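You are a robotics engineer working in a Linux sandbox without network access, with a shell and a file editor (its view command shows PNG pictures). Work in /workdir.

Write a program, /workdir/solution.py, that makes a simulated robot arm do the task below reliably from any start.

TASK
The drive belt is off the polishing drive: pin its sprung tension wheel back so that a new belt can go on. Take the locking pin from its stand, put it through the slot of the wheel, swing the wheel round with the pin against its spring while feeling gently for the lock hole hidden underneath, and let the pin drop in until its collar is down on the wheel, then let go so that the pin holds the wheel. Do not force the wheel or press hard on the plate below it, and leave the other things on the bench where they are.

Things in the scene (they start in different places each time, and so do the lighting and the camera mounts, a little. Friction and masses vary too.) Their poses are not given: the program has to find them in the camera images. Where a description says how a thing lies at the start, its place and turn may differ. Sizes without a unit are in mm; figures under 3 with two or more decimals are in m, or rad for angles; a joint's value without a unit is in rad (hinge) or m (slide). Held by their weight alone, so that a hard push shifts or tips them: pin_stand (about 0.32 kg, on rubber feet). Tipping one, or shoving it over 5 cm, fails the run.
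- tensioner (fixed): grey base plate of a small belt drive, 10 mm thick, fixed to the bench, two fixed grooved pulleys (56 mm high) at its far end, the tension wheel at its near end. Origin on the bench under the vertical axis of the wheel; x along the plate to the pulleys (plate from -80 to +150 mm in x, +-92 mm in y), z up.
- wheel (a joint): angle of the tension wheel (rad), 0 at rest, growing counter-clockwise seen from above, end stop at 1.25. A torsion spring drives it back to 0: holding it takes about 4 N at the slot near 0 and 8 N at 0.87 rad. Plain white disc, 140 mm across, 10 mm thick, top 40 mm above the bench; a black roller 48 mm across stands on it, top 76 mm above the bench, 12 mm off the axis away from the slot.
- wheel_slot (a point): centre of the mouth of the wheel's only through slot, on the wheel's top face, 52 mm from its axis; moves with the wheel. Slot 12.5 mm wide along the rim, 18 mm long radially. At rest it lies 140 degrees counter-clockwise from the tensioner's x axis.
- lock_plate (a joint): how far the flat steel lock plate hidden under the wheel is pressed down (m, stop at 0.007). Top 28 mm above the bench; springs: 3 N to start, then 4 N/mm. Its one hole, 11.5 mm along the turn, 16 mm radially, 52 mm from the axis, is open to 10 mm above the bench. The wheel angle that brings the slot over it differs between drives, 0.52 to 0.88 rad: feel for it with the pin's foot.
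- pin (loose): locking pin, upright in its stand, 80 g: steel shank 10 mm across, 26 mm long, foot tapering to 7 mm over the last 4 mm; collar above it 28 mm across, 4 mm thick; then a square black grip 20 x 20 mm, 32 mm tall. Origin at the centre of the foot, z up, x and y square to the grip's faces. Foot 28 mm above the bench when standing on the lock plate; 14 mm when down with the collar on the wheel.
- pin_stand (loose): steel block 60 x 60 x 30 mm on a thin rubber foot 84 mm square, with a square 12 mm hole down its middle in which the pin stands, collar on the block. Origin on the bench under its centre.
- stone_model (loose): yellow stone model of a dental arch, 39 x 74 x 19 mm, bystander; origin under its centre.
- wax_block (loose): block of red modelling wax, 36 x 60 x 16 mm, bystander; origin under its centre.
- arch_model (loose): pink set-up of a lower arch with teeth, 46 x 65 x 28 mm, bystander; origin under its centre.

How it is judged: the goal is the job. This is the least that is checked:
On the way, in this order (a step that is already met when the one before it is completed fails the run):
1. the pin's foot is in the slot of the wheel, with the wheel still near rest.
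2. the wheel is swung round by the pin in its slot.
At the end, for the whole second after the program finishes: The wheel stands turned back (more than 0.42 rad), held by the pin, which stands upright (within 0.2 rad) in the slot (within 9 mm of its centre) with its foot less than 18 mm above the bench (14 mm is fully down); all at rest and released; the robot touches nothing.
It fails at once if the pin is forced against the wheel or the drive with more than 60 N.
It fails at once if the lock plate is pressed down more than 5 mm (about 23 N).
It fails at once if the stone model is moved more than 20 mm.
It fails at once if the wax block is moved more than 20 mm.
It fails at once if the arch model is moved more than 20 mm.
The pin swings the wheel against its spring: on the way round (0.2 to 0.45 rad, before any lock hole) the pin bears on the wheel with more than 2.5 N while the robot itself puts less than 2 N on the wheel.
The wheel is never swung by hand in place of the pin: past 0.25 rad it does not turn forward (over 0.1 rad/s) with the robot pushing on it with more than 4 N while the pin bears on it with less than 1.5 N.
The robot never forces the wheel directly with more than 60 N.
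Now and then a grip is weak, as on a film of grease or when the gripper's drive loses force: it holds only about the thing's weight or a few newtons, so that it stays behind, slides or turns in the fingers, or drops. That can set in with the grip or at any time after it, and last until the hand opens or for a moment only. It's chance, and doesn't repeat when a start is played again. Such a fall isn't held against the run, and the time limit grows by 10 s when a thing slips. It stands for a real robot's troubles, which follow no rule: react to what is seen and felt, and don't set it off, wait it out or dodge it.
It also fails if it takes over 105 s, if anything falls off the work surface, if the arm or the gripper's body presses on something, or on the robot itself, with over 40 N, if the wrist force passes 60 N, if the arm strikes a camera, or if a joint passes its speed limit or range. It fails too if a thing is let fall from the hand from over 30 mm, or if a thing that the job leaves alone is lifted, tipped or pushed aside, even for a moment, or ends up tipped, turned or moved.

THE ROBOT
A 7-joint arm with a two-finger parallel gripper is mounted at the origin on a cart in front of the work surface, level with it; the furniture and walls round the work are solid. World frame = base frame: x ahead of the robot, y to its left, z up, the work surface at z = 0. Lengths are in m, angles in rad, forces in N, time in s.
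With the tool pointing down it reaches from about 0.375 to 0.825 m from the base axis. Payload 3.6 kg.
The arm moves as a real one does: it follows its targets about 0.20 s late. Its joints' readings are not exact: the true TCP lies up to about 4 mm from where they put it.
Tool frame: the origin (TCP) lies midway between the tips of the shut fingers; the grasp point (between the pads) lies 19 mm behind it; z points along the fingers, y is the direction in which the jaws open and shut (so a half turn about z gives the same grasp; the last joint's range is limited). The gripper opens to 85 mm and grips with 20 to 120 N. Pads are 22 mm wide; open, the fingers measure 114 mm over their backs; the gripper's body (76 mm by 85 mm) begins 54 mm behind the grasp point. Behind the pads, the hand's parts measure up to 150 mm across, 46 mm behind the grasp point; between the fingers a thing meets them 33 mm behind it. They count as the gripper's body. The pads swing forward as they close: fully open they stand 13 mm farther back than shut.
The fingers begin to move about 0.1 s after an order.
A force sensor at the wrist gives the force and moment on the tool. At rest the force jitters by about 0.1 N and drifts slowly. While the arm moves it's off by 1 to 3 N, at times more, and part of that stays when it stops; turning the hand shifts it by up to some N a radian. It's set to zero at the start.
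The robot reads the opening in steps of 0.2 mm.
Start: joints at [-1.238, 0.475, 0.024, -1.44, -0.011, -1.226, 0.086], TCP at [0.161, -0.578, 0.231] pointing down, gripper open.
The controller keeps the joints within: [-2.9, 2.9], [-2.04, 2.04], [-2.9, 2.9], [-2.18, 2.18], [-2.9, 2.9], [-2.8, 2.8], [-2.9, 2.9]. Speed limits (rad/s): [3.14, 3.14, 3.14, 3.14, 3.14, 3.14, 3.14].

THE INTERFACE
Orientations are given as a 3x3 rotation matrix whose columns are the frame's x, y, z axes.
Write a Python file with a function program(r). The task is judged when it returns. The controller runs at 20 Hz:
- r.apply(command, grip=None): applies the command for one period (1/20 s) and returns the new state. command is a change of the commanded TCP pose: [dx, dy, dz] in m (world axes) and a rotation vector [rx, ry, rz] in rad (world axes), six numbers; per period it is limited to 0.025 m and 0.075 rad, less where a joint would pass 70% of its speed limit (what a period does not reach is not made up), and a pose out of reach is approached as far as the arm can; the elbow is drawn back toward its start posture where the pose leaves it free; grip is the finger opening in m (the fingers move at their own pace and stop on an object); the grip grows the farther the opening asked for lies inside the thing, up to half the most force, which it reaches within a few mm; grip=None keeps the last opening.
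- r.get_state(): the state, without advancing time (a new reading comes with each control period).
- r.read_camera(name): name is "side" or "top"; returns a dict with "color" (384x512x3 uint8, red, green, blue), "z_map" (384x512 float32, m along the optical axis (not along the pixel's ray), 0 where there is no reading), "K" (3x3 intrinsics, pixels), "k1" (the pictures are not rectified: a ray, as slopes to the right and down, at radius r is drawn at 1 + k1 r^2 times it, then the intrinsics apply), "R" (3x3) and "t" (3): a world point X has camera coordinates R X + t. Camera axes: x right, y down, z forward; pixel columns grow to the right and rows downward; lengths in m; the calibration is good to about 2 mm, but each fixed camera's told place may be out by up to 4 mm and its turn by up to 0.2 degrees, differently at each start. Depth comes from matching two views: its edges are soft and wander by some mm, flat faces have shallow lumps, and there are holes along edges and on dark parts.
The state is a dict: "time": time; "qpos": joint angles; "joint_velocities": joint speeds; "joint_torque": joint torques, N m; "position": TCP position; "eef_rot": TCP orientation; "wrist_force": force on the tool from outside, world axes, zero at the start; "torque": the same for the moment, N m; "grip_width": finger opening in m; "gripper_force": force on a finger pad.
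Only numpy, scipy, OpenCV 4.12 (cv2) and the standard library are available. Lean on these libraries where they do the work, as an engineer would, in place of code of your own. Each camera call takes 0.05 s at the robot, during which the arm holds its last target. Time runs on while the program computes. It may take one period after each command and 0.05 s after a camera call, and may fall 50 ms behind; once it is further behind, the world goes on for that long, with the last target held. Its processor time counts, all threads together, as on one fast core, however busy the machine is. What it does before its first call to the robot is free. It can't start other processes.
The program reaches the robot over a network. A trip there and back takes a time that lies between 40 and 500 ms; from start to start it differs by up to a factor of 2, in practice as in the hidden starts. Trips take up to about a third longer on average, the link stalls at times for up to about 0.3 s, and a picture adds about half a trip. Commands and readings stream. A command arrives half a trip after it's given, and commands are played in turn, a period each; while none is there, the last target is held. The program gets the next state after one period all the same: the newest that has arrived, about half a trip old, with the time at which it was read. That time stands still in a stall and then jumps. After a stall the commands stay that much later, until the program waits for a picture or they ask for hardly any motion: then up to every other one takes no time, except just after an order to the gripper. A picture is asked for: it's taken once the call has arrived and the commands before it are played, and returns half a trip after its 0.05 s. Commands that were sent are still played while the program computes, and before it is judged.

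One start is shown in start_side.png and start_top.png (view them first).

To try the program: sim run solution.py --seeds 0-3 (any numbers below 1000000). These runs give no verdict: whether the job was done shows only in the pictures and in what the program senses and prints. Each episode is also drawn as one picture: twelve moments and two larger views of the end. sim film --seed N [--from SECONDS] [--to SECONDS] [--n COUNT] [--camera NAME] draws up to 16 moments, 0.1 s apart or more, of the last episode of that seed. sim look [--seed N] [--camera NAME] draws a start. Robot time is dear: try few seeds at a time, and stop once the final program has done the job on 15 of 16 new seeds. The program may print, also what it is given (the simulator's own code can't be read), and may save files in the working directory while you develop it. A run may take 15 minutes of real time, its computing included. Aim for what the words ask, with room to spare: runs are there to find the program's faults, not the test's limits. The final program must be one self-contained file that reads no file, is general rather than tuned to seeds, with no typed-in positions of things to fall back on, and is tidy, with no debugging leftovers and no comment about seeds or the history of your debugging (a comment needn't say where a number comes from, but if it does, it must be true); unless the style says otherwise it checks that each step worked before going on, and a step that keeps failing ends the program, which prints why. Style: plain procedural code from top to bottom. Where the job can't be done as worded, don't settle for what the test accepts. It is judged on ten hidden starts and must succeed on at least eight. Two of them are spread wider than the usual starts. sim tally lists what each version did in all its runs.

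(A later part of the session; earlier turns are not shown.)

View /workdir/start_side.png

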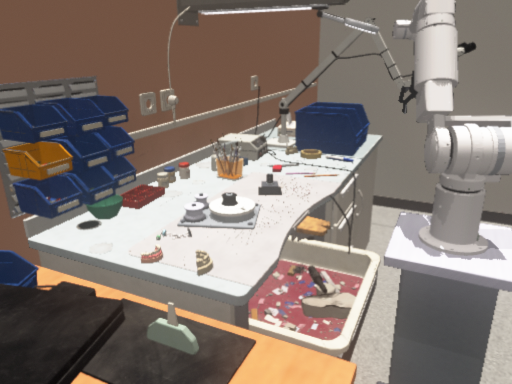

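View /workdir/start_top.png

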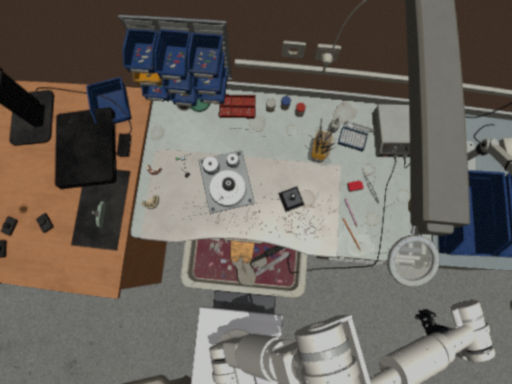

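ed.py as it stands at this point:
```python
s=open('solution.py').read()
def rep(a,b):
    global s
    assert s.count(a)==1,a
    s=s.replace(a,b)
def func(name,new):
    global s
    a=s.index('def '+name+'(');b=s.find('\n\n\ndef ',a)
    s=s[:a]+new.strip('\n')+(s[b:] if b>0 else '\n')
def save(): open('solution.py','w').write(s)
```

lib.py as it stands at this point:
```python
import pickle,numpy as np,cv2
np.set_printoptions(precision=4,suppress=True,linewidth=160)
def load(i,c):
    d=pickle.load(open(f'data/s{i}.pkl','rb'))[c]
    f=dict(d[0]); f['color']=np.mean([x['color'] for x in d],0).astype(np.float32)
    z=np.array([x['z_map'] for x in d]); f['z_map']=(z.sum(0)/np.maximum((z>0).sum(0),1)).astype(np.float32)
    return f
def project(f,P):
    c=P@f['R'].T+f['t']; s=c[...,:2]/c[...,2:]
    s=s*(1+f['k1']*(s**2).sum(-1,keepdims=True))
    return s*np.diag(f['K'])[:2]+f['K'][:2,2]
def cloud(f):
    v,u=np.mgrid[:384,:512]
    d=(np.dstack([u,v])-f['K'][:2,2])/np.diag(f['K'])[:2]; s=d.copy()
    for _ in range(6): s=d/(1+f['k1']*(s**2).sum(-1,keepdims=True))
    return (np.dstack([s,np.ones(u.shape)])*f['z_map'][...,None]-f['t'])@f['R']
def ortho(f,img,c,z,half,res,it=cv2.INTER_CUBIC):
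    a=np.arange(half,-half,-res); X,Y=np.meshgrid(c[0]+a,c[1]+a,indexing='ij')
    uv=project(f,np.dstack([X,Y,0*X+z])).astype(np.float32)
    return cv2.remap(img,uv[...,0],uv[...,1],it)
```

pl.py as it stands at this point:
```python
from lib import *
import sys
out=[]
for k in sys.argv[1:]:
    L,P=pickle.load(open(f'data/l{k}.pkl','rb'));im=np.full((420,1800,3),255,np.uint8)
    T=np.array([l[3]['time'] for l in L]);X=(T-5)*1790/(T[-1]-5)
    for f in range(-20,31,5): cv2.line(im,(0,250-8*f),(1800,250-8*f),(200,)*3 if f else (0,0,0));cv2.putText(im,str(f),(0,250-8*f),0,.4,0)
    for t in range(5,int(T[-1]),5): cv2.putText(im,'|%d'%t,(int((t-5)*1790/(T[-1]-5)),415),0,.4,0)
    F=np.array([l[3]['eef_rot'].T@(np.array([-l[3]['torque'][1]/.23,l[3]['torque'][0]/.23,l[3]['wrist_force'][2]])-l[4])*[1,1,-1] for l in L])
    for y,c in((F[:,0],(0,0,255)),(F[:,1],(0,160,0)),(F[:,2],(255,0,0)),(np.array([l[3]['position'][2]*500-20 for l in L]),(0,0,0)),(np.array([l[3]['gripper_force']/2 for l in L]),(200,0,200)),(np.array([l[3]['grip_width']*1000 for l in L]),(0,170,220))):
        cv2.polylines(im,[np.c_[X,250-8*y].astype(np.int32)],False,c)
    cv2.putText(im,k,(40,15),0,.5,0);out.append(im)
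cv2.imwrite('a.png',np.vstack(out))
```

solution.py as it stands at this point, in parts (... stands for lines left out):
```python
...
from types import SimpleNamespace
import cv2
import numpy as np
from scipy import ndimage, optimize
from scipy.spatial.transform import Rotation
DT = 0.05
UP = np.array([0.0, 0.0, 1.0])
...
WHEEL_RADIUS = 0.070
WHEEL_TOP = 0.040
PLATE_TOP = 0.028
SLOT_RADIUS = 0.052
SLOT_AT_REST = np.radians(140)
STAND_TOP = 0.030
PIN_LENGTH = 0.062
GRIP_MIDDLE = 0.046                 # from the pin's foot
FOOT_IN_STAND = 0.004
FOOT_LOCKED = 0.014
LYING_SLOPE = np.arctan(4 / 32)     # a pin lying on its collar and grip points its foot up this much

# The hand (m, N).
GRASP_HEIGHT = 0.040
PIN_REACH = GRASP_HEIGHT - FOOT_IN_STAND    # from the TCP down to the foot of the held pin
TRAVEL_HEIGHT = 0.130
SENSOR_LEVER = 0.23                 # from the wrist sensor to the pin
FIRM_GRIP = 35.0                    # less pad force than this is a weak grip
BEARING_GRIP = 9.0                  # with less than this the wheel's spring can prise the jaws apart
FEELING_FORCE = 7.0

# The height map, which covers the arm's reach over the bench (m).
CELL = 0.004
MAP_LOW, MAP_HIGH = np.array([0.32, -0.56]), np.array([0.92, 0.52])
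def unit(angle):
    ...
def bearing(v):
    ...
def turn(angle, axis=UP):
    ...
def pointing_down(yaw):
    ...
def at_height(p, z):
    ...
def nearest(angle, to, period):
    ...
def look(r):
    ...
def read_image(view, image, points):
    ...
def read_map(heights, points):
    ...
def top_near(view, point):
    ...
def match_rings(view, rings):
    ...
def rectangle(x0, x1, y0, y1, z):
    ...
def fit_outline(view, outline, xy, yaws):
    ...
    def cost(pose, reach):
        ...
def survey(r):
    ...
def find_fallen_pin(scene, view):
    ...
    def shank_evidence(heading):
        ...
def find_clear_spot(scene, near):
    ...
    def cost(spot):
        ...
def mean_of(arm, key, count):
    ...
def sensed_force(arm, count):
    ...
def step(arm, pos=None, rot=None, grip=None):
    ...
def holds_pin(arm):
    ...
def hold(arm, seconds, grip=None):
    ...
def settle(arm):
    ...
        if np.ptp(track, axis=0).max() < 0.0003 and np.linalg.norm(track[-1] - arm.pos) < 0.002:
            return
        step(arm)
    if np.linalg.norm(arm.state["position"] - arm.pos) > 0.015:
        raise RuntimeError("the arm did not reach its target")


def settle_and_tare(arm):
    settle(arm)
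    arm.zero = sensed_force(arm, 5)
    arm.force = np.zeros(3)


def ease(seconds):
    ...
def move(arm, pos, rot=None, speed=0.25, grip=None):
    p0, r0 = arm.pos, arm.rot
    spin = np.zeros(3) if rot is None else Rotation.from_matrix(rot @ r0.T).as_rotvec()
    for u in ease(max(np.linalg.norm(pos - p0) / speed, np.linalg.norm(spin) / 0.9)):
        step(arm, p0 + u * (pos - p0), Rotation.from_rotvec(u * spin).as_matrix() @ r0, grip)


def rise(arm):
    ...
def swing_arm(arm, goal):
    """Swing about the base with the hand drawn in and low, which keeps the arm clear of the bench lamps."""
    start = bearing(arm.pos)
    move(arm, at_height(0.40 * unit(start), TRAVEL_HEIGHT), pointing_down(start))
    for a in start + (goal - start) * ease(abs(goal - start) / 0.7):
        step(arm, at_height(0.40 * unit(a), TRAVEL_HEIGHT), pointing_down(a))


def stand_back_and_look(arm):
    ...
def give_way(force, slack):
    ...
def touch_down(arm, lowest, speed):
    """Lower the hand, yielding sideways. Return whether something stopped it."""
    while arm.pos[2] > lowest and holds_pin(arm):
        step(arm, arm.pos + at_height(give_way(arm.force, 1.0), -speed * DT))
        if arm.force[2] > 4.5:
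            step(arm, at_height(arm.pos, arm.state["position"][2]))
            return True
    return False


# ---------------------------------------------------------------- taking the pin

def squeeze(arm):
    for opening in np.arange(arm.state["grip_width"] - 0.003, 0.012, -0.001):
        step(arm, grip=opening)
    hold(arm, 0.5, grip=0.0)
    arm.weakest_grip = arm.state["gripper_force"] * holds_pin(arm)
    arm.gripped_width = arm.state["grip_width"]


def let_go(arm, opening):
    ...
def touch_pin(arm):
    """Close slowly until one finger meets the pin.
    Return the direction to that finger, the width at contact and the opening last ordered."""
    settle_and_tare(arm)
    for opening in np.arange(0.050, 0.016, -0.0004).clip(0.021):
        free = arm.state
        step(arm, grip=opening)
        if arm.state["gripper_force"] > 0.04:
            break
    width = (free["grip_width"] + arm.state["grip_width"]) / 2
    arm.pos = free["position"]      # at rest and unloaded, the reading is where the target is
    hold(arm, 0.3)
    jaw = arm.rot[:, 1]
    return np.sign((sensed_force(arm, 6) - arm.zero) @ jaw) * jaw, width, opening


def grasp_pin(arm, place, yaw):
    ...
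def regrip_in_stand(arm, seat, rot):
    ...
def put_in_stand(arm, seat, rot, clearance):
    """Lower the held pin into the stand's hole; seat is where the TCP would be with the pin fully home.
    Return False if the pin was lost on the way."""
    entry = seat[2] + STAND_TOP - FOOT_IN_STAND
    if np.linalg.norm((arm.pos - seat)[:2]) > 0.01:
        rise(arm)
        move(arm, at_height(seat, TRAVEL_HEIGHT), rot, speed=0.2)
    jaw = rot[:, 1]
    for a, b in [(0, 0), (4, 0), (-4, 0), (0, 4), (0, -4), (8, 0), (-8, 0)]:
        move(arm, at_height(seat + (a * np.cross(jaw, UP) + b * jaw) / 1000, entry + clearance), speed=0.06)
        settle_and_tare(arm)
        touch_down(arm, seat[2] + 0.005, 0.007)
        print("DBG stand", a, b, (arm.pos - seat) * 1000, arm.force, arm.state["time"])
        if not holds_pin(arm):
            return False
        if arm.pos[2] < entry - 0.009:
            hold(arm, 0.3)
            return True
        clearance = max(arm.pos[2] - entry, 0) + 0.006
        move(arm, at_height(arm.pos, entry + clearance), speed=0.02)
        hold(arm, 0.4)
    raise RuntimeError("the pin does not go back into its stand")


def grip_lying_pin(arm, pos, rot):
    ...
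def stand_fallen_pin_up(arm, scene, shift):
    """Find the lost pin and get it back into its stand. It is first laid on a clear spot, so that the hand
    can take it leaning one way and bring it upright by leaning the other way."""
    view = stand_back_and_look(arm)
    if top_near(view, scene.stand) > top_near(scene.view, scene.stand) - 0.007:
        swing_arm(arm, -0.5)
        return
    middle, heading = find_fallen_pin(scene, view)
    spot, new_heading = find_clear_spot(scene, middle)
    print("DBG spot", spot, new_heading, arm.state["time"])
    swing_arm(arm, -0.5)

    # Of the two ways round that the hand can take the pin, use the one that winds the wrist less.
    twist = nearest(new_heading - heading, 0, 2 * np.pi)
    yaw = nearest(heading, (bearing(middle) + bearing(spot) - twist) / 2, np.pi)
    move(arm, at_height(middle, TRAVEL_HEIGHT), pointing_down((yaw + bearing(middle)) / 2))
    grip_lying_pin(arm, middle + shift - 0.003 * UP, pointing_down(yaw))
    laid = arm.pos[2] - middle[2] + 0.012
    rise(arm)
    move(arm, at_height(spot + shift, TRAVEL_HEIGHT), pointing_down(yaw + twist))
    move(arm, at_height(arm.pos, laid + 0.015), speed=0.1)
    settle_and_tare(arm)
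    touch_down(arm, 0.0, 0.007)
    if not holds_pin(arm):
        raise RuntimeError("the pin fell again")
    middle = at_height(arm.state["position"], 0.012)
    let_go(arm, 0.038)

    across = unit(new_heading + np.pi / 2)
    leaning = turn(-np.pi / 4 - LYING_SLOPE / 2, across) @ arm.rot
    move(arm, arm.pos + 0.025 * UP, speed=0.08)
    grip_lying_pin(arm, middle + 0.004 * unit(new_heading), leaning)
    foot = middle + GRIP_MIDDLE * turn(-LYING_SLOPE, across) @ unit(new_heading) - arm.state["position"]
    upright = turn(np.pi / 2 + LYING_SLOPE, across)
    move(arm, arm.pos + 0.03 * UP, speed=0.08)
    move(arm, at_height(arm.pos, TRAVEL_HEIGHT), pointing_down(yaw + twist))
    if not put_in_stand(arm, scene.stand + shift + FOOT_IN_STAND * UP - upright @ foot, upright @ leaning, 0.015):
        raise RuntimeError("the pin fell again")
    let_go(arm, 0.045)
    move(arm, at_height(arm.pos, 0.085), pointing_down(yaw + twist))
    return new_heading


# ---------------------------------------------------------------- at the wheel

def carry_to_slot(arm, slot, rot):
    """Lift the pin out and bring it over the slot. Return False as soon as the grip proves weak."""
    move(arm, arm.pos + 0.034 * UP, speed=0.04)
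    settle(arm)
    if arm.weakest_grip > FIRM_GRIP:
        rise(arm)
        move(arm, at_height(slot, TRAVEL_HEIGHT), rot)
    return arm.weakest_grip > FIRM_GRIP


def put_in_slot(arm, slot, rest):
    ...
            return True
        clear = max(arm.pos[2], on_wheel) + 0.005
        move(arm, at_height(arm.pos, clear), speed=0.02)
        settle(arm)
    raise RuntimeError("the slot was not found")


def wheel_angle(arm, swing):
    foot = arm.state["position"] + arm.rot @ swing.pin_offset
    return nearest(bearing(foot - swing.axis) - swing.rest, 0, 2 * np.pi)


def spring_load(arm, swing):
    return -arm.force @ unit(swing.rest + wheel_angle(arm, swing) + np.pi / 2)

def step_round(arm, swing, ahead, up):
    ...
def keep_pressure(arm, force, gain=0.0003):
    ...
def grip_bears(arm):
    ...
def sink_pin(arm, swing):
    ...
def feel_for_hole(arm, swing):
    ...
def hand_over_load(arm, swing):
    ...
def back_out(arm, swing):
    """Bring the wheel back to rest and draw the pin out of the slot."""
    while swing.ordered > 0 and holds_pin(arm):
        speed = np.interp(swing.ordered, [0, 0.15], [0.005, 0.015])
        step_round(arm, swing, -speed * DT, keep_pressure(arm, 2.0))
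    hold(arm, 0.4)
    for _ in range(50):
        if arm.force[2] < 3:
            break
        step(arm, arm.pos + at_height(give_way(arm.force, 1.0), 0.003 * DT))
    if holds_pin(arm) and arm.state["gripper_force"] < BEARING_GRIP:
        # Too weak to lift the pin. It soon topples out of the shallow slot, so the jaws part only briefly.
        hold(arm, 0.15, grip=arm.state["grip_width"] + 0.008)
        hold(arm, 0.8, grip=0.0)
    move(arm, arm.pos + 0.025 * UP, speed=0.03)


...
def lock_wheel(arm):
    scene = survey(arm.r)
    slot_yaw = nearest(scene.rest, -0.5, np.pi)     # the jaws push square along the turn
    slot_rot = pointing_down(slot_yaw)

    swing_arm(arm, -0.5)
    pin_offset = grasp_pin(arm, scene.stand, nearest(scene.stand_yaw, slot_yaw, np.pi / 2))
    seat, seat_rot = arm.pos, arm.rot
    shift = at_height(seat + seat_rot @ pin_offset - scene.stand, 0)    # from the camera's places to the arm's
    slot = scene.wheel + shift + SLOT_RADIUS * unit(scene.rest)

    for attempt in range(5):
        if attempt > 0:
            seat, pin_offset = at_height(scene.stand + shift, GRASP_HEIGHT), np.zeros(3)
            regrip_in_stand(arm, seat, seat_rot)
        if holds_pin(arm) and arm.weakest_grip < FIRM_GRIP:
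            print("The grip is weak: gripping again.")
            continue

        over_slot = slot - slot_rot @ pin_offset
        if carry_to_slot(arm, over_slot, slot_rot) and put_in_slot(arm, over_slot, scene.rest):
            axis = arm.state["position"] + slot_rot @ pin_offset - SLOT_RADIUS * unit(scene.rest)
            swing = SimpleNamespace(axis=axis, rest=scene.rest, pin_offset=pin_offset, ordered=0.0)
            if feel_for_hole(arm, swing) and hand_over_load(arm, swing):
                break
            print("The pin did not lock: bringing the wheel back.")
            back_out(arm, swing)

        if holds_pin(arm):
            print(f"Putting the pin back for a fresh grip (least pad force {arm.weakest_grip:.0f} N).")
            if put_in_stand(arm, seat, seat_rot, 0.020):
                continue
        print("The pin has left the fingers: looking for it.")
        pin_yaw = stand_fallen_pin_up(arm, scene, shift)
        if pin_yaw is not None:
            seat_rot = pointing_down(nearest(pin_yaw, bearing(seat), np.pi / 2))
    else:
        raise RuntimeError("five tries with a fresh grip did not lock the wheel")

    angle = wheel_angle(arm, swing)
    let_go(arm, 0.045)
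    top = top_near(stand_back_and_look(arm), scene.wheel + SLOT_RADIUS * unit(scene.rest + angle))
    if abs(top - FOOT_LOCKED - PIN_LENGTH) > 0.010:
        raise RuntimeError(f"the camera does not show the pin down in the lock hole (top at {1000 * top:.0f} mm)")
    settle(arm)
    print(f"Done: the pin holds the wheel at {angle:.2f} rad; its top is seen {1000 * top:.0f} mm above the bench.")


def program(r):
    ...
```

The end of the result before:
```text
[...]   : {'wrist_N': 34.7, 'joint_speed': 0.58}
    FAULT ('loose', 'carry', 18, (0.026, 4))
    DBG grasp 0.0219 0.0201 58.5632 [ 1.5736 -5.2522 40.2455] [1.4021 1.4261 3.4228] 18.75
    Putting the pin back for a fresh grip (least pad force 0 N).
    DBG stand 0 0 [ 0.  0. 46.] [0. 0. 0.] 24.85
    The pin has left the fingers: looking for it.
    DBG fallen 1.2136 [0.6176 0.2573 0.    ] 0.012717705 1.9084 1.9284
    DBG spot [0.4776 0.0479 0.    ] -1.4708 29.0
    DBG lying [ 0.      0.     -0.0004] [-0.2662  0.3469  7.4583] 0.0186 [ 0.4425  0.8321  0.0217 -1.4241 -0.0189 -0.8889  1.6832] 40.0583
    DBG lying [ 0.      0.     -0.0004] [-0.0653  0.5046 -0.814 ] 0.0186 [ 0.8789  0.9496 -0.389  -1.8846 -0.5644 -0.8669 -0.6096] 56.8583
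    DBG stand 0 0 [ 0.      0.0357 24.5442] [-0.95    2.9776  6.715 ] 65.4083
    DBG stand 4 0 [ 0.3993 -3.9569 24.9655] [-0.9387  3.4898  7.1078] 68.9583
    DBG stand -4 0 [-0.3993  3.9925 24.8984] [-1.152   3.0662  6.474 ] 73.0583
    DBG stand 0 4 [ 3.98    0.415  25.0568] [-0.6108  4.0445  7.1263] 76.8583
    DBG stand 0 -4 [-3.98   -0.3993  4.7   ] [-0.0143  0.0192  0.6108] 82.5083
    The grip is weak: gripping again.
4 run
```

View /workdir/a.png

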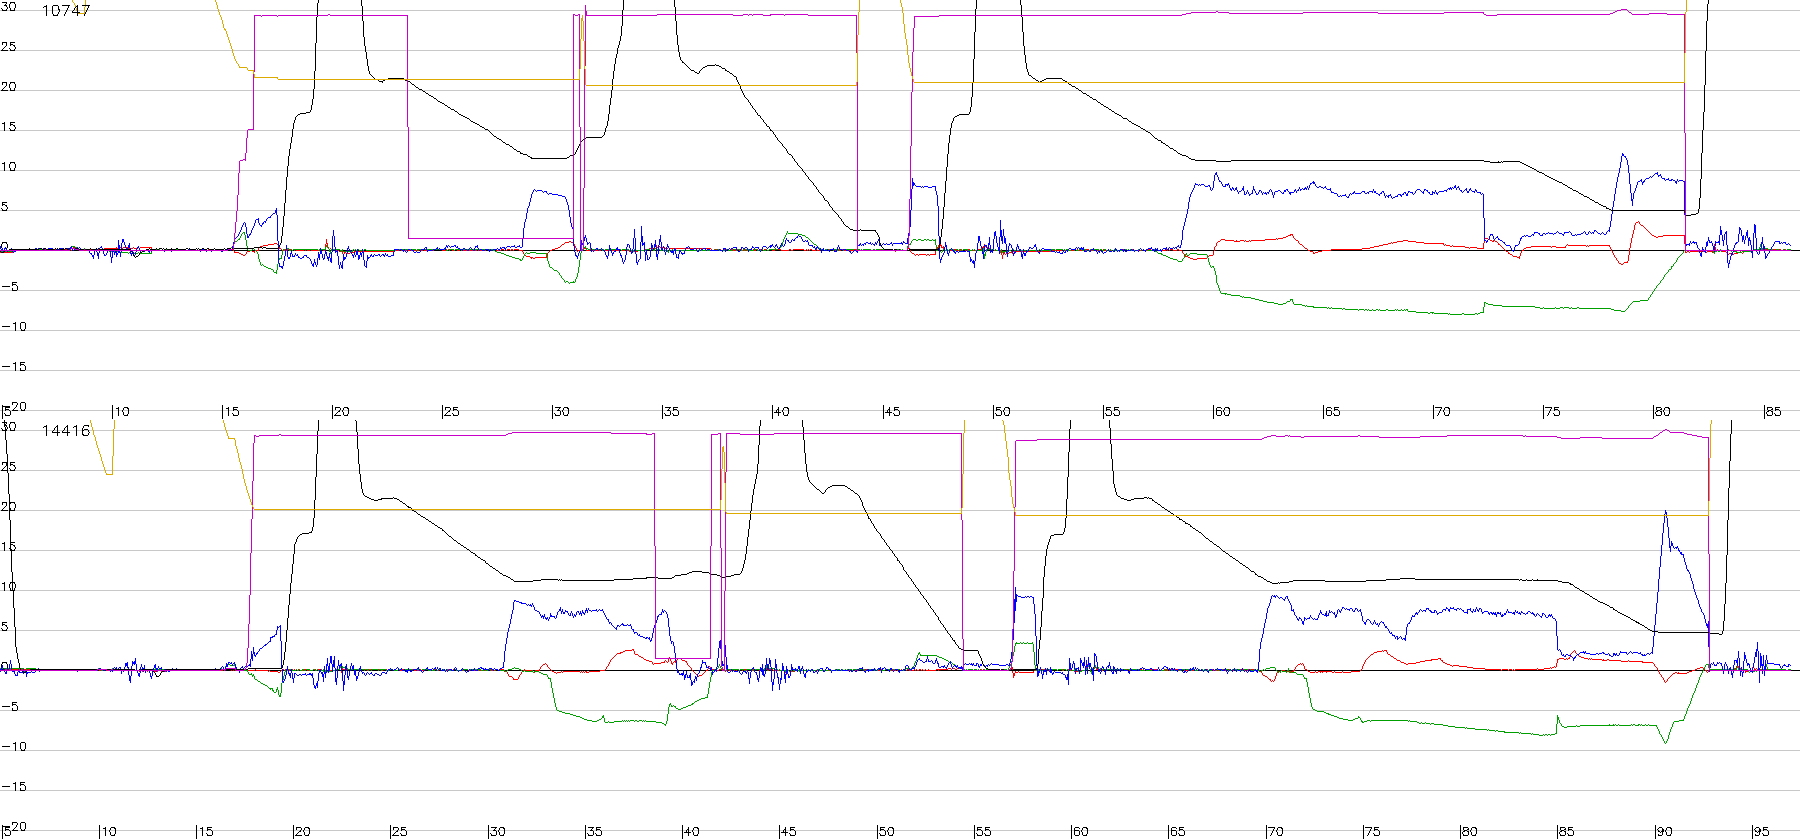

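```bash
cd /workdir; python3 - <<'E'
from ed import *
import ed
rep("""        settle_and_tare(arm)
        touch_down(arm, seat[2] + 0.005, 0.007)""","""        if a == b == 0:
            settle_and_tare(arm)
        touch_down(arm, seat[2] + 0.005, 0.007)""")
rep("""        move(arm, at_height(arm.pos, entry + clearance), speed=0.02)
        hold(arm, 0.4)
""","""        move(arm, at_height(arm.pos, entry + clearance), speed=0.02)
        unload(arm)
""")
rep("""    for _ in range(50):
        if arm.force[2] < 3:
            break
        step(arm, arm.pos + at_height(give_way(arm.force, 1.0), 0.003 * DT))
""","""    unload(arm)
""")
rep("""    return False


# ---------------------------------------------------------------- taking""",'''    return False


def unload(arm):
    """Creep upward until the pin no longer presses on what is under it."""
    for _ in range(50):
        if arm.force[2] < 3:
            return
        step(arm, arm.pos + at_height(give_way(arm.force, 1.0), 0.003 * DT))


# ---------------------------------------------------------------- taking''')
rep("""    p0, r0 = arm.pos, arm.rot
    spin = np.zeros(3) if rot is None else Rotation.from_matrix(rot @ r0.T).as_rotvec()
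""",'''    """Move in a straight line. The hand never turns through facing backwards, which the wrist cannot follow."""
    p0, r0 = arm.pos, arm.rot
    rot = r0 if rot is None else rot
    spin = Rotation.from_matrix(rot @ r0.T).as_rotvec()
    if abs(bearing(rot[:, 0]) - bearing(r0[:, 0])) > np.pi:
        spin *= 1 - 2 * np.pi / np.linalg.norm(spin)
''')
rep("""    pin_offset = grasp_pin(arm, scene.stand, nearest(scene.stand_yaw, slot_yaw, np.pi / 2))""","""    handy_yaw = np.clip(slot_yaw, bearing(scene.stand) - 1.4, bearing(scene.stand) + 1.4)
    pin_offset = grasp_pin(arm, scene.stand, nearest(scene.stand_yaw, handy_yaw, np.pi / 2))""")
rep("""        if holds_pin(arm):
            print(f"Putting the pin back for a fresh grip (least pad force {arm.weakest_grip:.0f} N).")""","""        if holds_pin(arm) and arm.state["gripper_force"] > 0.3:
            print("Putting the pin back in its stand for a fresh grip.")""")
rep("""    let_go(arm, 0.045)
    top = top_near""","""    let_go(arm, 0.045)
    if arm.state["time"] > TIME_LIMIT - 8:
        rise(arm)
        settle(arm)
        print(f"Done by feel: the pin holds the wheel at {angle:.2f} rad. No time is left to check by camera.")
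        return
    top = top_near""")
rep("DT = 0.05\n","DT = 0.05\nTIME_LIMIT = 105.0\n")
rep('''by leaning the other way."""''','''by leaning the other way.
    Return the yaw of the grip's faces, or None if the pin had never left the stand."""''')
rep("""        swing_arm(arm, -0.5)
        return
""","""        swing_arm(arm, -0.5)
        return None
""")
rep("Return False as soon as the grip proves weak.","Return whether the grip has stayed firm.")
rep('''def squeeze(arm):
''','''def squeeze(arm):
    """Close gently to a full grip, and watch the grip from here on."""
''')
rep('''def wheel_angle(arm, swing):
''','''def wheel_angle(arm, swing):
    """How far the pin has come round the wheel's axis from the slot's place of rest."""
''')
save();open('dbg.py','w').write(ed.s)
open('solution.py','w').write(''.join(l for l in ed.s.splitlines(True) if 'DBG' not in l))
E
grep -c DBG solution.py; wc -l solution.py; awk 'length>120' solution.py
cat > mv.py <<'E'
from lib import *
import solution as S
for k in (37584,14416,10747,95904,86306,66279,40272,55538,26716,30315,72761,34483):
    L,P=pickle.load(open(f'data/l{k}.pkl','rb'));V={n:v for i,n,v in P}
    class R: read_camera=staticmethod(lambda n:P[0][2])
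    class R2: read_camera=staticmethod(lambda n:V[n])
    sc=S.survey(R);p,y,c=S.fit_outline(S.look(R2),S.rectangle(-.042,.042,-.042,.042,.001),sc.stand[:2],[sc.stand_yaw])
    print(k,'stand moved %.1f mm %.2f rad (contrast %.1f)'%(np.linalg.norm(p-sc.stand)*1000,y-sc.stand_yaw,c),'max|q|',np.abs([l[3]['qpos'] for l in L]).max(0).round(2))
E
python3 mv.py; sim run solution.py --seeds 100-103 | sed 's/peaks (forces.*limit)//' | tee f1.txt
```

```text
0
668 solution.py
37584 stand moved 2.3 mm -0.01 rad (contrast 1.4) max|q| [1.24 0.76 0.36 2.17 0.24 1.22 0.92]
14416 stand moved 1.3 mm -0.01 rad (contrast 1.5) max|q| [1.24 0.8  0.54 2.14 0.25 1.22 1.62]
10747 stand moved 0.4 mm -0.00 rad (contrast 1.4) max|q| [1.24 0.85 0.46 2.14 0.2  1.22 1.3 ]
95904 stand moved 1.8 mm 0.01 rad (contrast 1.3) max|q| [1.24 0.85 0.33 2.14 0.29 1.22 1.52]
86306 stand moved 0.6 mm 0.01 rad (contrast 1.6) max|q| [1.24 0.73 0.3  2.14 0.26 1.22 1.35]
66279 stand moved 3.1 mm 0.01 rad (contrast 1.4) max|q| [1.24 0.77 0.27 2.14 0.25 1.22 1.56]
40272 stand moved 0.8 mm 0.00 rad (contrast 1.6) max|q| [1.24 0.82 0.48 2.15 0.32 1.22 1.08]
55538 stand moved 0.2 mm -0.01 rad (contrast 1.4) max|q| [1.24 0.68 0.33 2.14 0.3  1.22 1.06]
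26716 stand moved 0.4 mm 0.01 rad (contrast 1.6) max|q| [1.24 0.83 0.33 2.14 0.29 1.22 1.46]
30315 stand moved 0.3 mm -0.00 rad (contrast 1.6) max|q| [1.24 0.77 0.41 2.15 0.25 1.22 1.46]
72761 stand moved 1.8 mm 0.01 rad (contrast 1.2) max|q| [1.24 0.72 0.56 2.14 0.27 1.22 1.13]
34483 stand moved 1.2 mm -0.02 rad (contrast 1.5) max|q| [1.24 0.91 0.47 2.14 0.74 1.22 2.44]
seed 100: ran (57.03 s, 0.07 s of it while the program computed)
  : {'wrist_N': 13.23, 'joint_speed': 0.37}
  printed:
    Done: the pin holds the wheel at 0.70 rad; its top is seen 75 mm above the bench.
seed 101: ran (54.6 s, 0.07 s of it while the program computed)
  : {'wrist_N': 13.77, 'joint_speed': 0.4}
  printed:
    Done: the pin holds the wheel at 0.69 rad; its top is seen 76 mm above the bench.
seed 102: ran (56.2 s, 0.07 s of it while the program computed)
  : {'wrist_N': 18.55, 'joint_speed': 0.38}
  printed:
    Done: the pin holds the wheel at 0.72 rad; its top is seen 75 mm above the bench.
seed 103: ran (54.16 s, 0.06 s of it while the program computed)
  : {'wrist_N': 18.51, 'joint_speed': 0.36}
  printed:
    Done: the pin holds the wheel at 0.71 rad; its top is seen 77 mm above the bench.
seed 100 drawn, picture: /workdir/pics/film_46_100.png
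seed 101 drawn, picture: /workdir/pics/film_46_101.png
seed 102 drawn, picture: /workdir/pics/film_46_102.png
seed 103 drawn, picture: /workdir/pics/film_46_103.png
4 run
```

```bash
cd /workdir; python3 - <<'E'
from ed import *
import ed
ed.s=ed.s.replace("0.40 * unit(","SWING_RADIUS * unit(")
rep("TRAVEL_HEIGHT = 0.130\n","TRAVEL_HEIGHT = 0.130\nSWING_RADIUS = 0.435\n")
rep("""        swing_arm(arm, -0.5)
        return None""","""        swing_arm(arm, min(bearing(scene.stand), 0))
        return None""")
rep("""    swing_arm(arm, -0.5)

    # Of""","""    swing_arm(arm, min(bearing(middle), 0))

    # Of""")
rep("    swing_arm(arm, -0.5)\n","    swing_arm(arm, min(bearing(scene.stand), 0))\n")
save()
E
for s in 200-203 204-207; do sim run solution.py --seeds $s | grep -v "printed:\|drawn" | sed 's/peaks (forces.*limit)//'; done
```

```text
seed 200: ran (55.81 s, 0.07 s of it while the program computed)
  : {'wrist_N': 13.92, 'joint_speed': 0.37}
    Done: the pin holds the wheel at 0.64 rad; its top is seen 76 mm above the bench.
seed 201: ran (52.53 s, 0.07 s of it while the program computed)
  : {'wrist_N': 15.25, 'joint_speed': 0.38}
    Done: the pin holds the wheel at 0.53 rad; its top is seen 74 mm above the bench.
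seed 202: ran (58.34 s, 0.07 s of it while the program computed)
  : {'wrist_N': 14.98, 'joint_speed': 0.38}
    Done: the pin holds the wheel at 0.75 rad; its top is seen 75 mm above the bench.
seed 203: ran (55.72 s, 0.07 s of it while the program computed)
  : {'wrist_N': 14.74, 'joint_speed': 0.4}
    Done: the pin holds the wheel at 0.68 rad; its top is seen 71 mm above the bench.
4 run
seed 204: ran (65.78 s, 0.06 s of it while the program computed)
  : {'wrist_N': 14.29, 'joint_speed': 0.4}
    Putting the pin back in its stand for a fresh grip.
    Done: the pin holds the wheel at 0.60 rad; its top is seen 77 mm above the bench.
seed 205: ran (51.19 s, 0.06 s of it while the program computed)
  : {'wrist_N': 16.55, 'joint_speed': 0.37}
    Done: the pin holds the wheel at 0.56 rad; its top is seen 76 mm above the bench.
seed 206: ran (51.32 s, 0.07 s of it while the program computed)
  : {'wrist_N': 12.66, 'joint_speed': 0.41}
    Done: the pin holds the wheel at 0.55 rad; its top is seen 74 mm above the bench.
seed 207: ran (59.62 s, 0.06 s of it while the program computed)
  : {'wrist_N': 13.08, 'joint_speed': 0.38}
    The grip is weak: gripping again.
    Done: the pin holds the wheel at 0.62 rad; its top is seen 76 mm above the bench.
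4 run
```

```bash
cd /workdir; for s in 208-211 212-215; do sim run solution.py --seeds $s | grep -v "printed:\|drawn" | sed 's/peaks (forces.*limit)//'; done; sim tally | tail -20
python3 - <<'E'
import cv2,glob,numpy as np
t=[]
for s in range(200,216):
    im=cv2.imread(glob.glob(f'pics/film_*_{s}.png')[0])
    a=cv2.resize(im[815:975,150:450],(480,256),interpolation=2);b=cv2.resize(im[870:990,750:950],(480,288),interpolation=2)
    cv2.putText(a,str(s),(4,18),0,.6,(0,0,255),2);t.append(np.vstack([a,b]))
cv2.imwrite('a.png',np.vstack([np.hstack(t[i:i+4]) for i in range(0,16,4)]))
E
```

View /workdir/a.png

```text
seed 208: ran (55.21 s, 0.06 s of it while the program computed)
  : {'wrist_N': 12.77, 'joint_speed': 0.38}
    Done: the pin holds the wheel at 0.57 rad; its top is seen 72 mm above the bench.
seed 209: ran (48.48 s, 0.07 s of it while the program computed)
  : {'wrist_N': 13.62, 'joint_speed': 0.4}
    Done: the pin holds the wheel at 0.53 rad; its top is seen 75 mm above the bench.
seed 210: ran (51.3 s, 0.07 s of it while the program computed)
  : {'wrist_N': 22.05, 'joint_speed': 0.38}
    Done: the pin holds the wheel at 0.60 rad; its top is seen 72 mm above the bench.
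seed 211: ran (53.9 s, 0.06 s of it while the program computed)
  : {'wrist_N': 14.84, 'joint_speed': 0.42}
    Done: the pin holds the wheel at 0.69 rad; its top is seen 75 mm above the bench.
4 run
seed 212: ran (58.89 s, 0.07 s of it while the program computed)
  : {'wrist_N': 16.96, 'joint_speed': 0.38}
    Done: the pin holds the wheel at 0.73 rad; its top is seen 77 mm above the bench.
seed 213: ran (56.43 s, 0.06 s of it while the program computed)
  : {'wrist_N': 14.23, 'joint_speed': 0.38}
    Done: the pin holds the wheel at 0.55 rad; its top is seen 74 mm above the bench.
seed 214: ran (51.6 s, 0.06 s of it while the program computed)
  : {'wrist_N': 11.47, 'joint_speed': 0.38}
    Done: the pin holds the wheel at 0.53 rad; its top is seen 72 mm above the bench.
seed 215: ran (58.05 s, 0.06 s of it while the program computed)
  : {'wrist_N': 17.21, 'joint_speed': 0.38}
    Done: the pin holds the wheel at 0.73 rad; its top is seen 73 mm above the bench.
4 run
version 1, grab.py: 8 runs, on seeds 0-7; peak wrist force 0 N, highest fall 0 mm, largest shift of a thing to be left alone 0 mm
version 2, exp1.py: 2 runs, on seeds 0-1; peak wrist force 12 N, highest fall 0 mm, largest shift of a thing to be left alone 14 mm
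version 3, dev.py: 4 runs, on seeds 0-3; peak wrist force 17 N, highest fall 0 mm, largest shift of a thing to be left alone 1 mm
version 4, dev.py: 4 runs, on seeds 2-5; peak wrist force 18 N, highest fall 0 mm, largest shift of a thing to be left alone 1 mm
version 5, dev.py: 8 runs, on seeds 6-13; peak wrist force 24 N, highest fall 0 mm, largest shift of a thing to be left alone 3 mm
version 6, devf.py: 4 runs, on seeds 6-9; peak wrist force 20 N, highest fall 28 mm, largest shift of a thing to be left alone 3 mm
version 7, exp2.py: 4 runs, on seeds 20-23; peak wrist force 7 N, highest fall 72 mm, largest shift of a thing to be left alone 3 mm
version 8, devf.py: 4 runs, on seeds 20-23; peak wrist force 34 N, highest fall 65 mm, largest shift of a thing to be left alone 3 mm
version 9, devf.py: 4 runs, on seeds 7-10; peak wrist force 35 N, highest fall 61 mm, largest shift of a thing to be left alone 2 mm
version 10, solution.py: 4 runs, on seeds 100-103; peak wrist force 19 N, highest fall 0 mm, largest shift of a thing to be left alone 2 mm
version 11, solution.py as it stands: 16 runs, on seeds 200-215; peak wrist force 22 N, highest fall 2 mm, largest shift of a thing to be left alone 2 mm
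```

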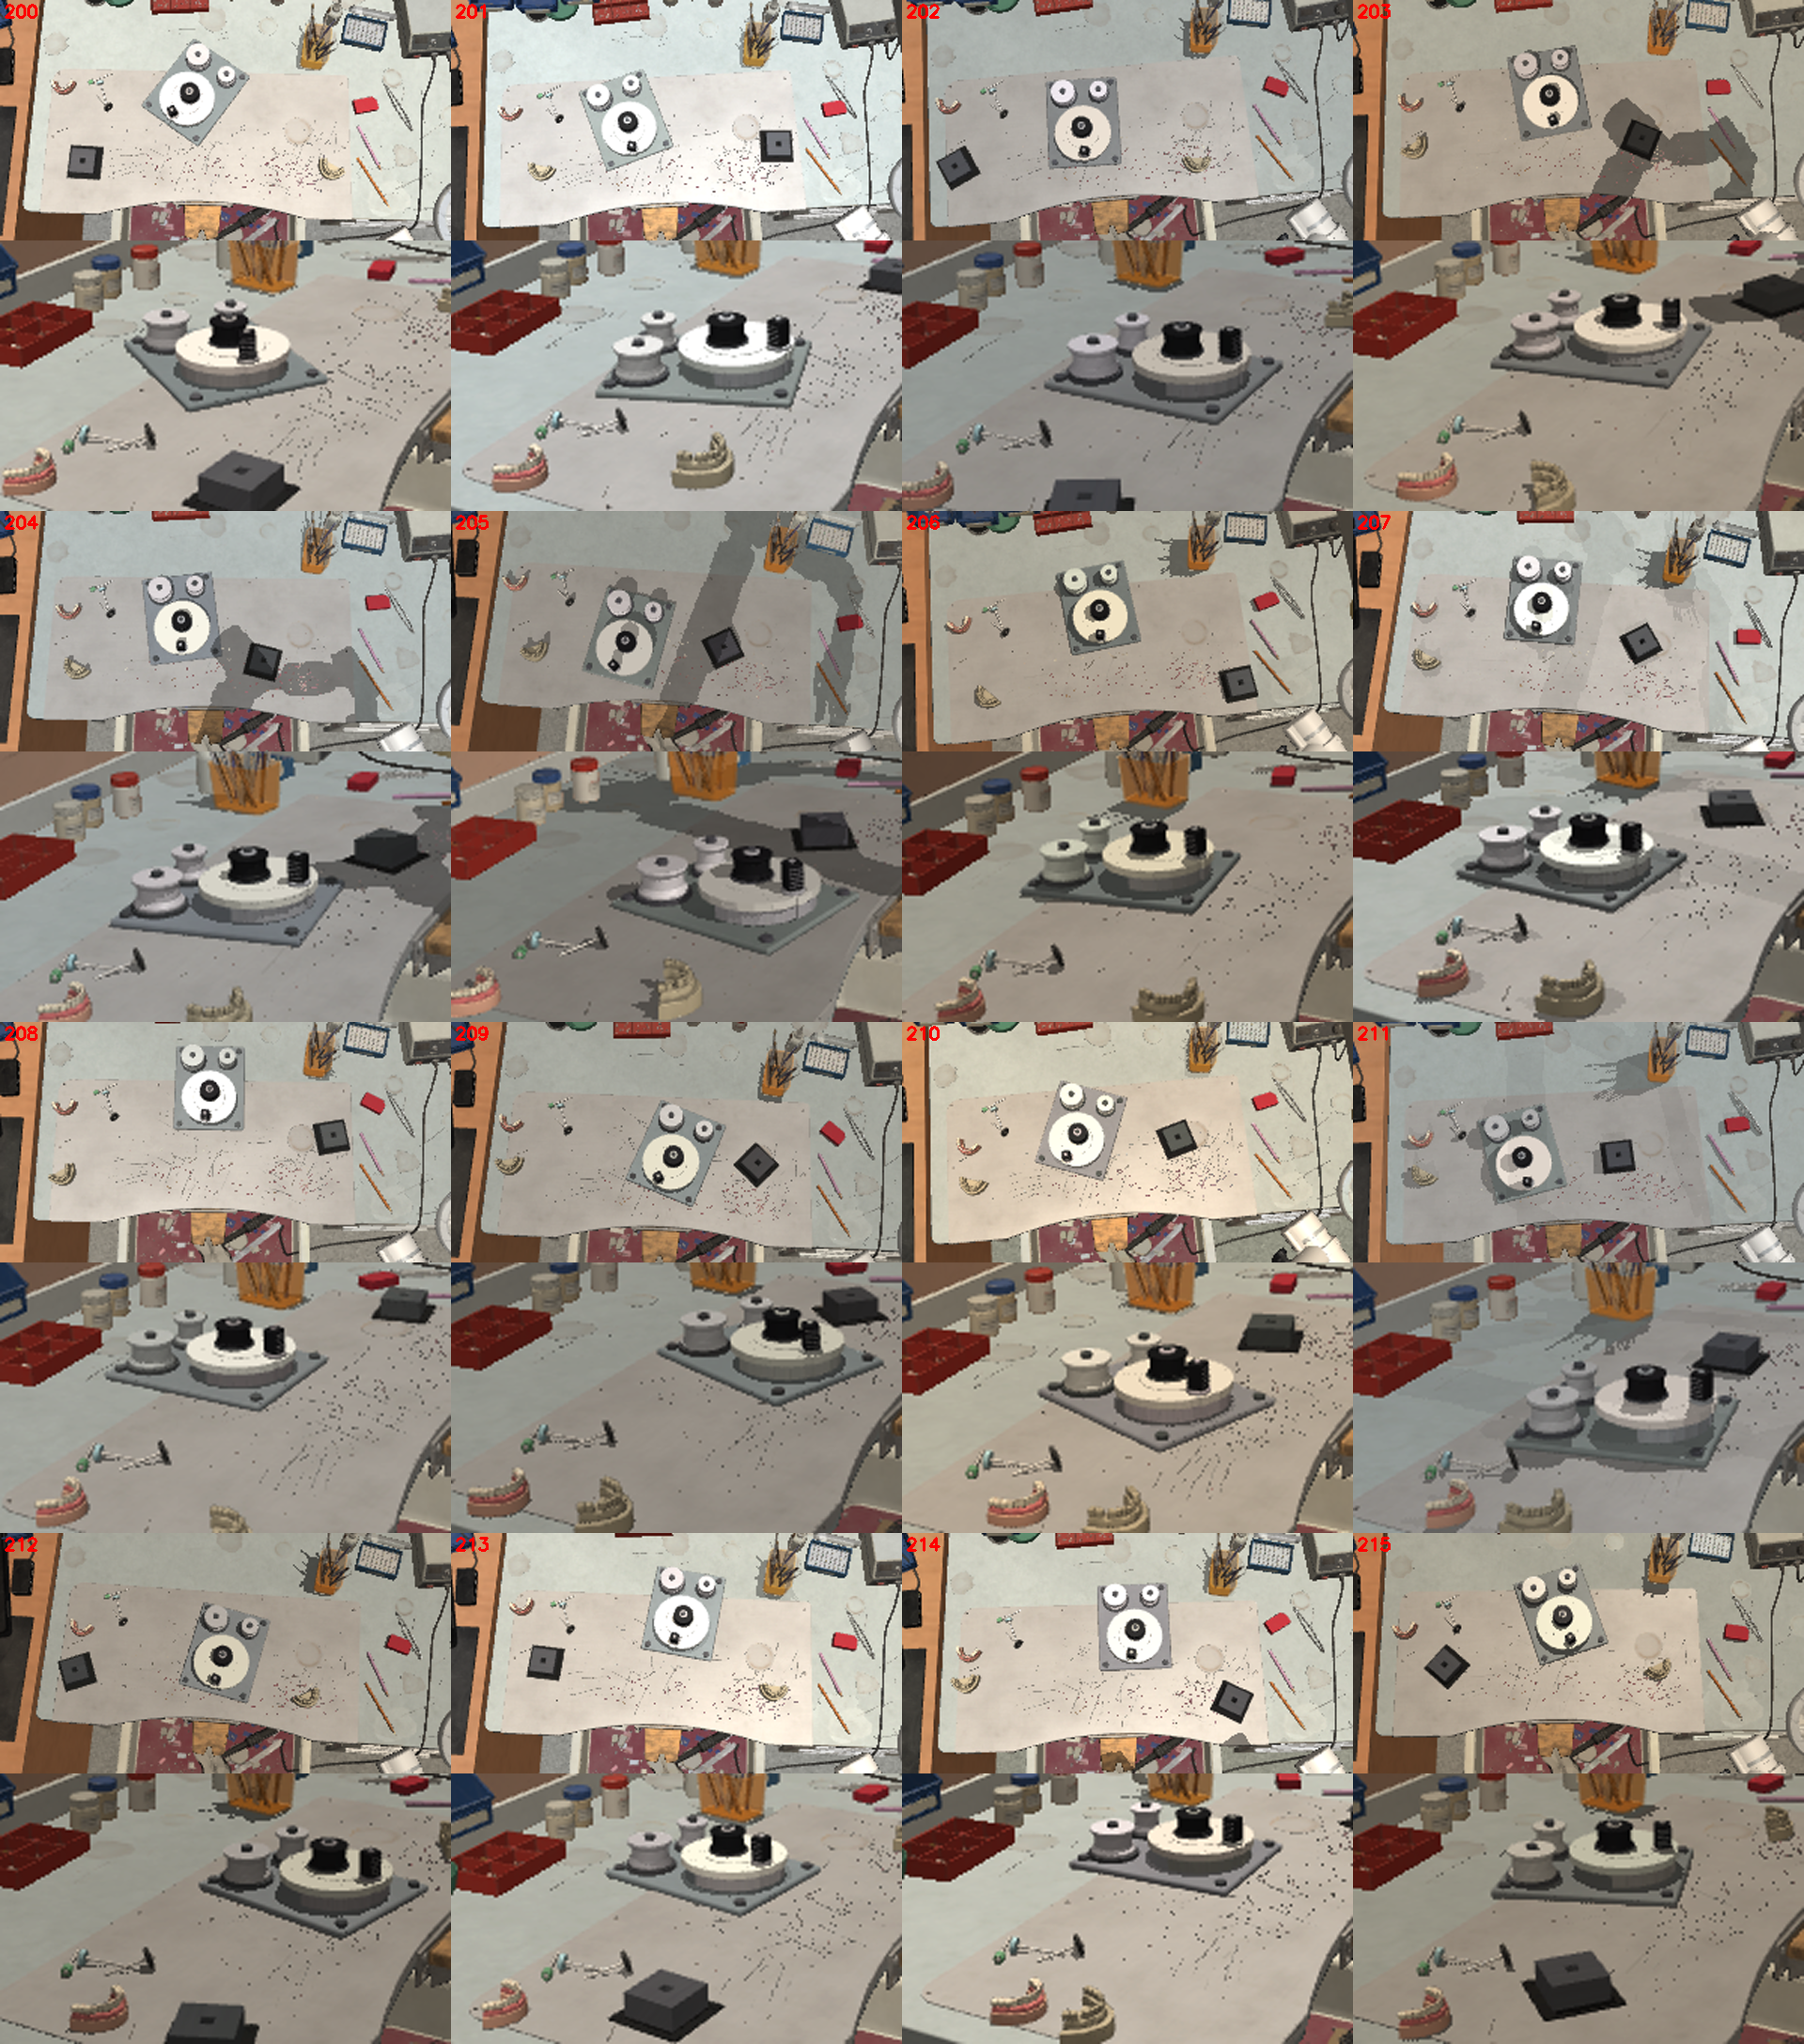

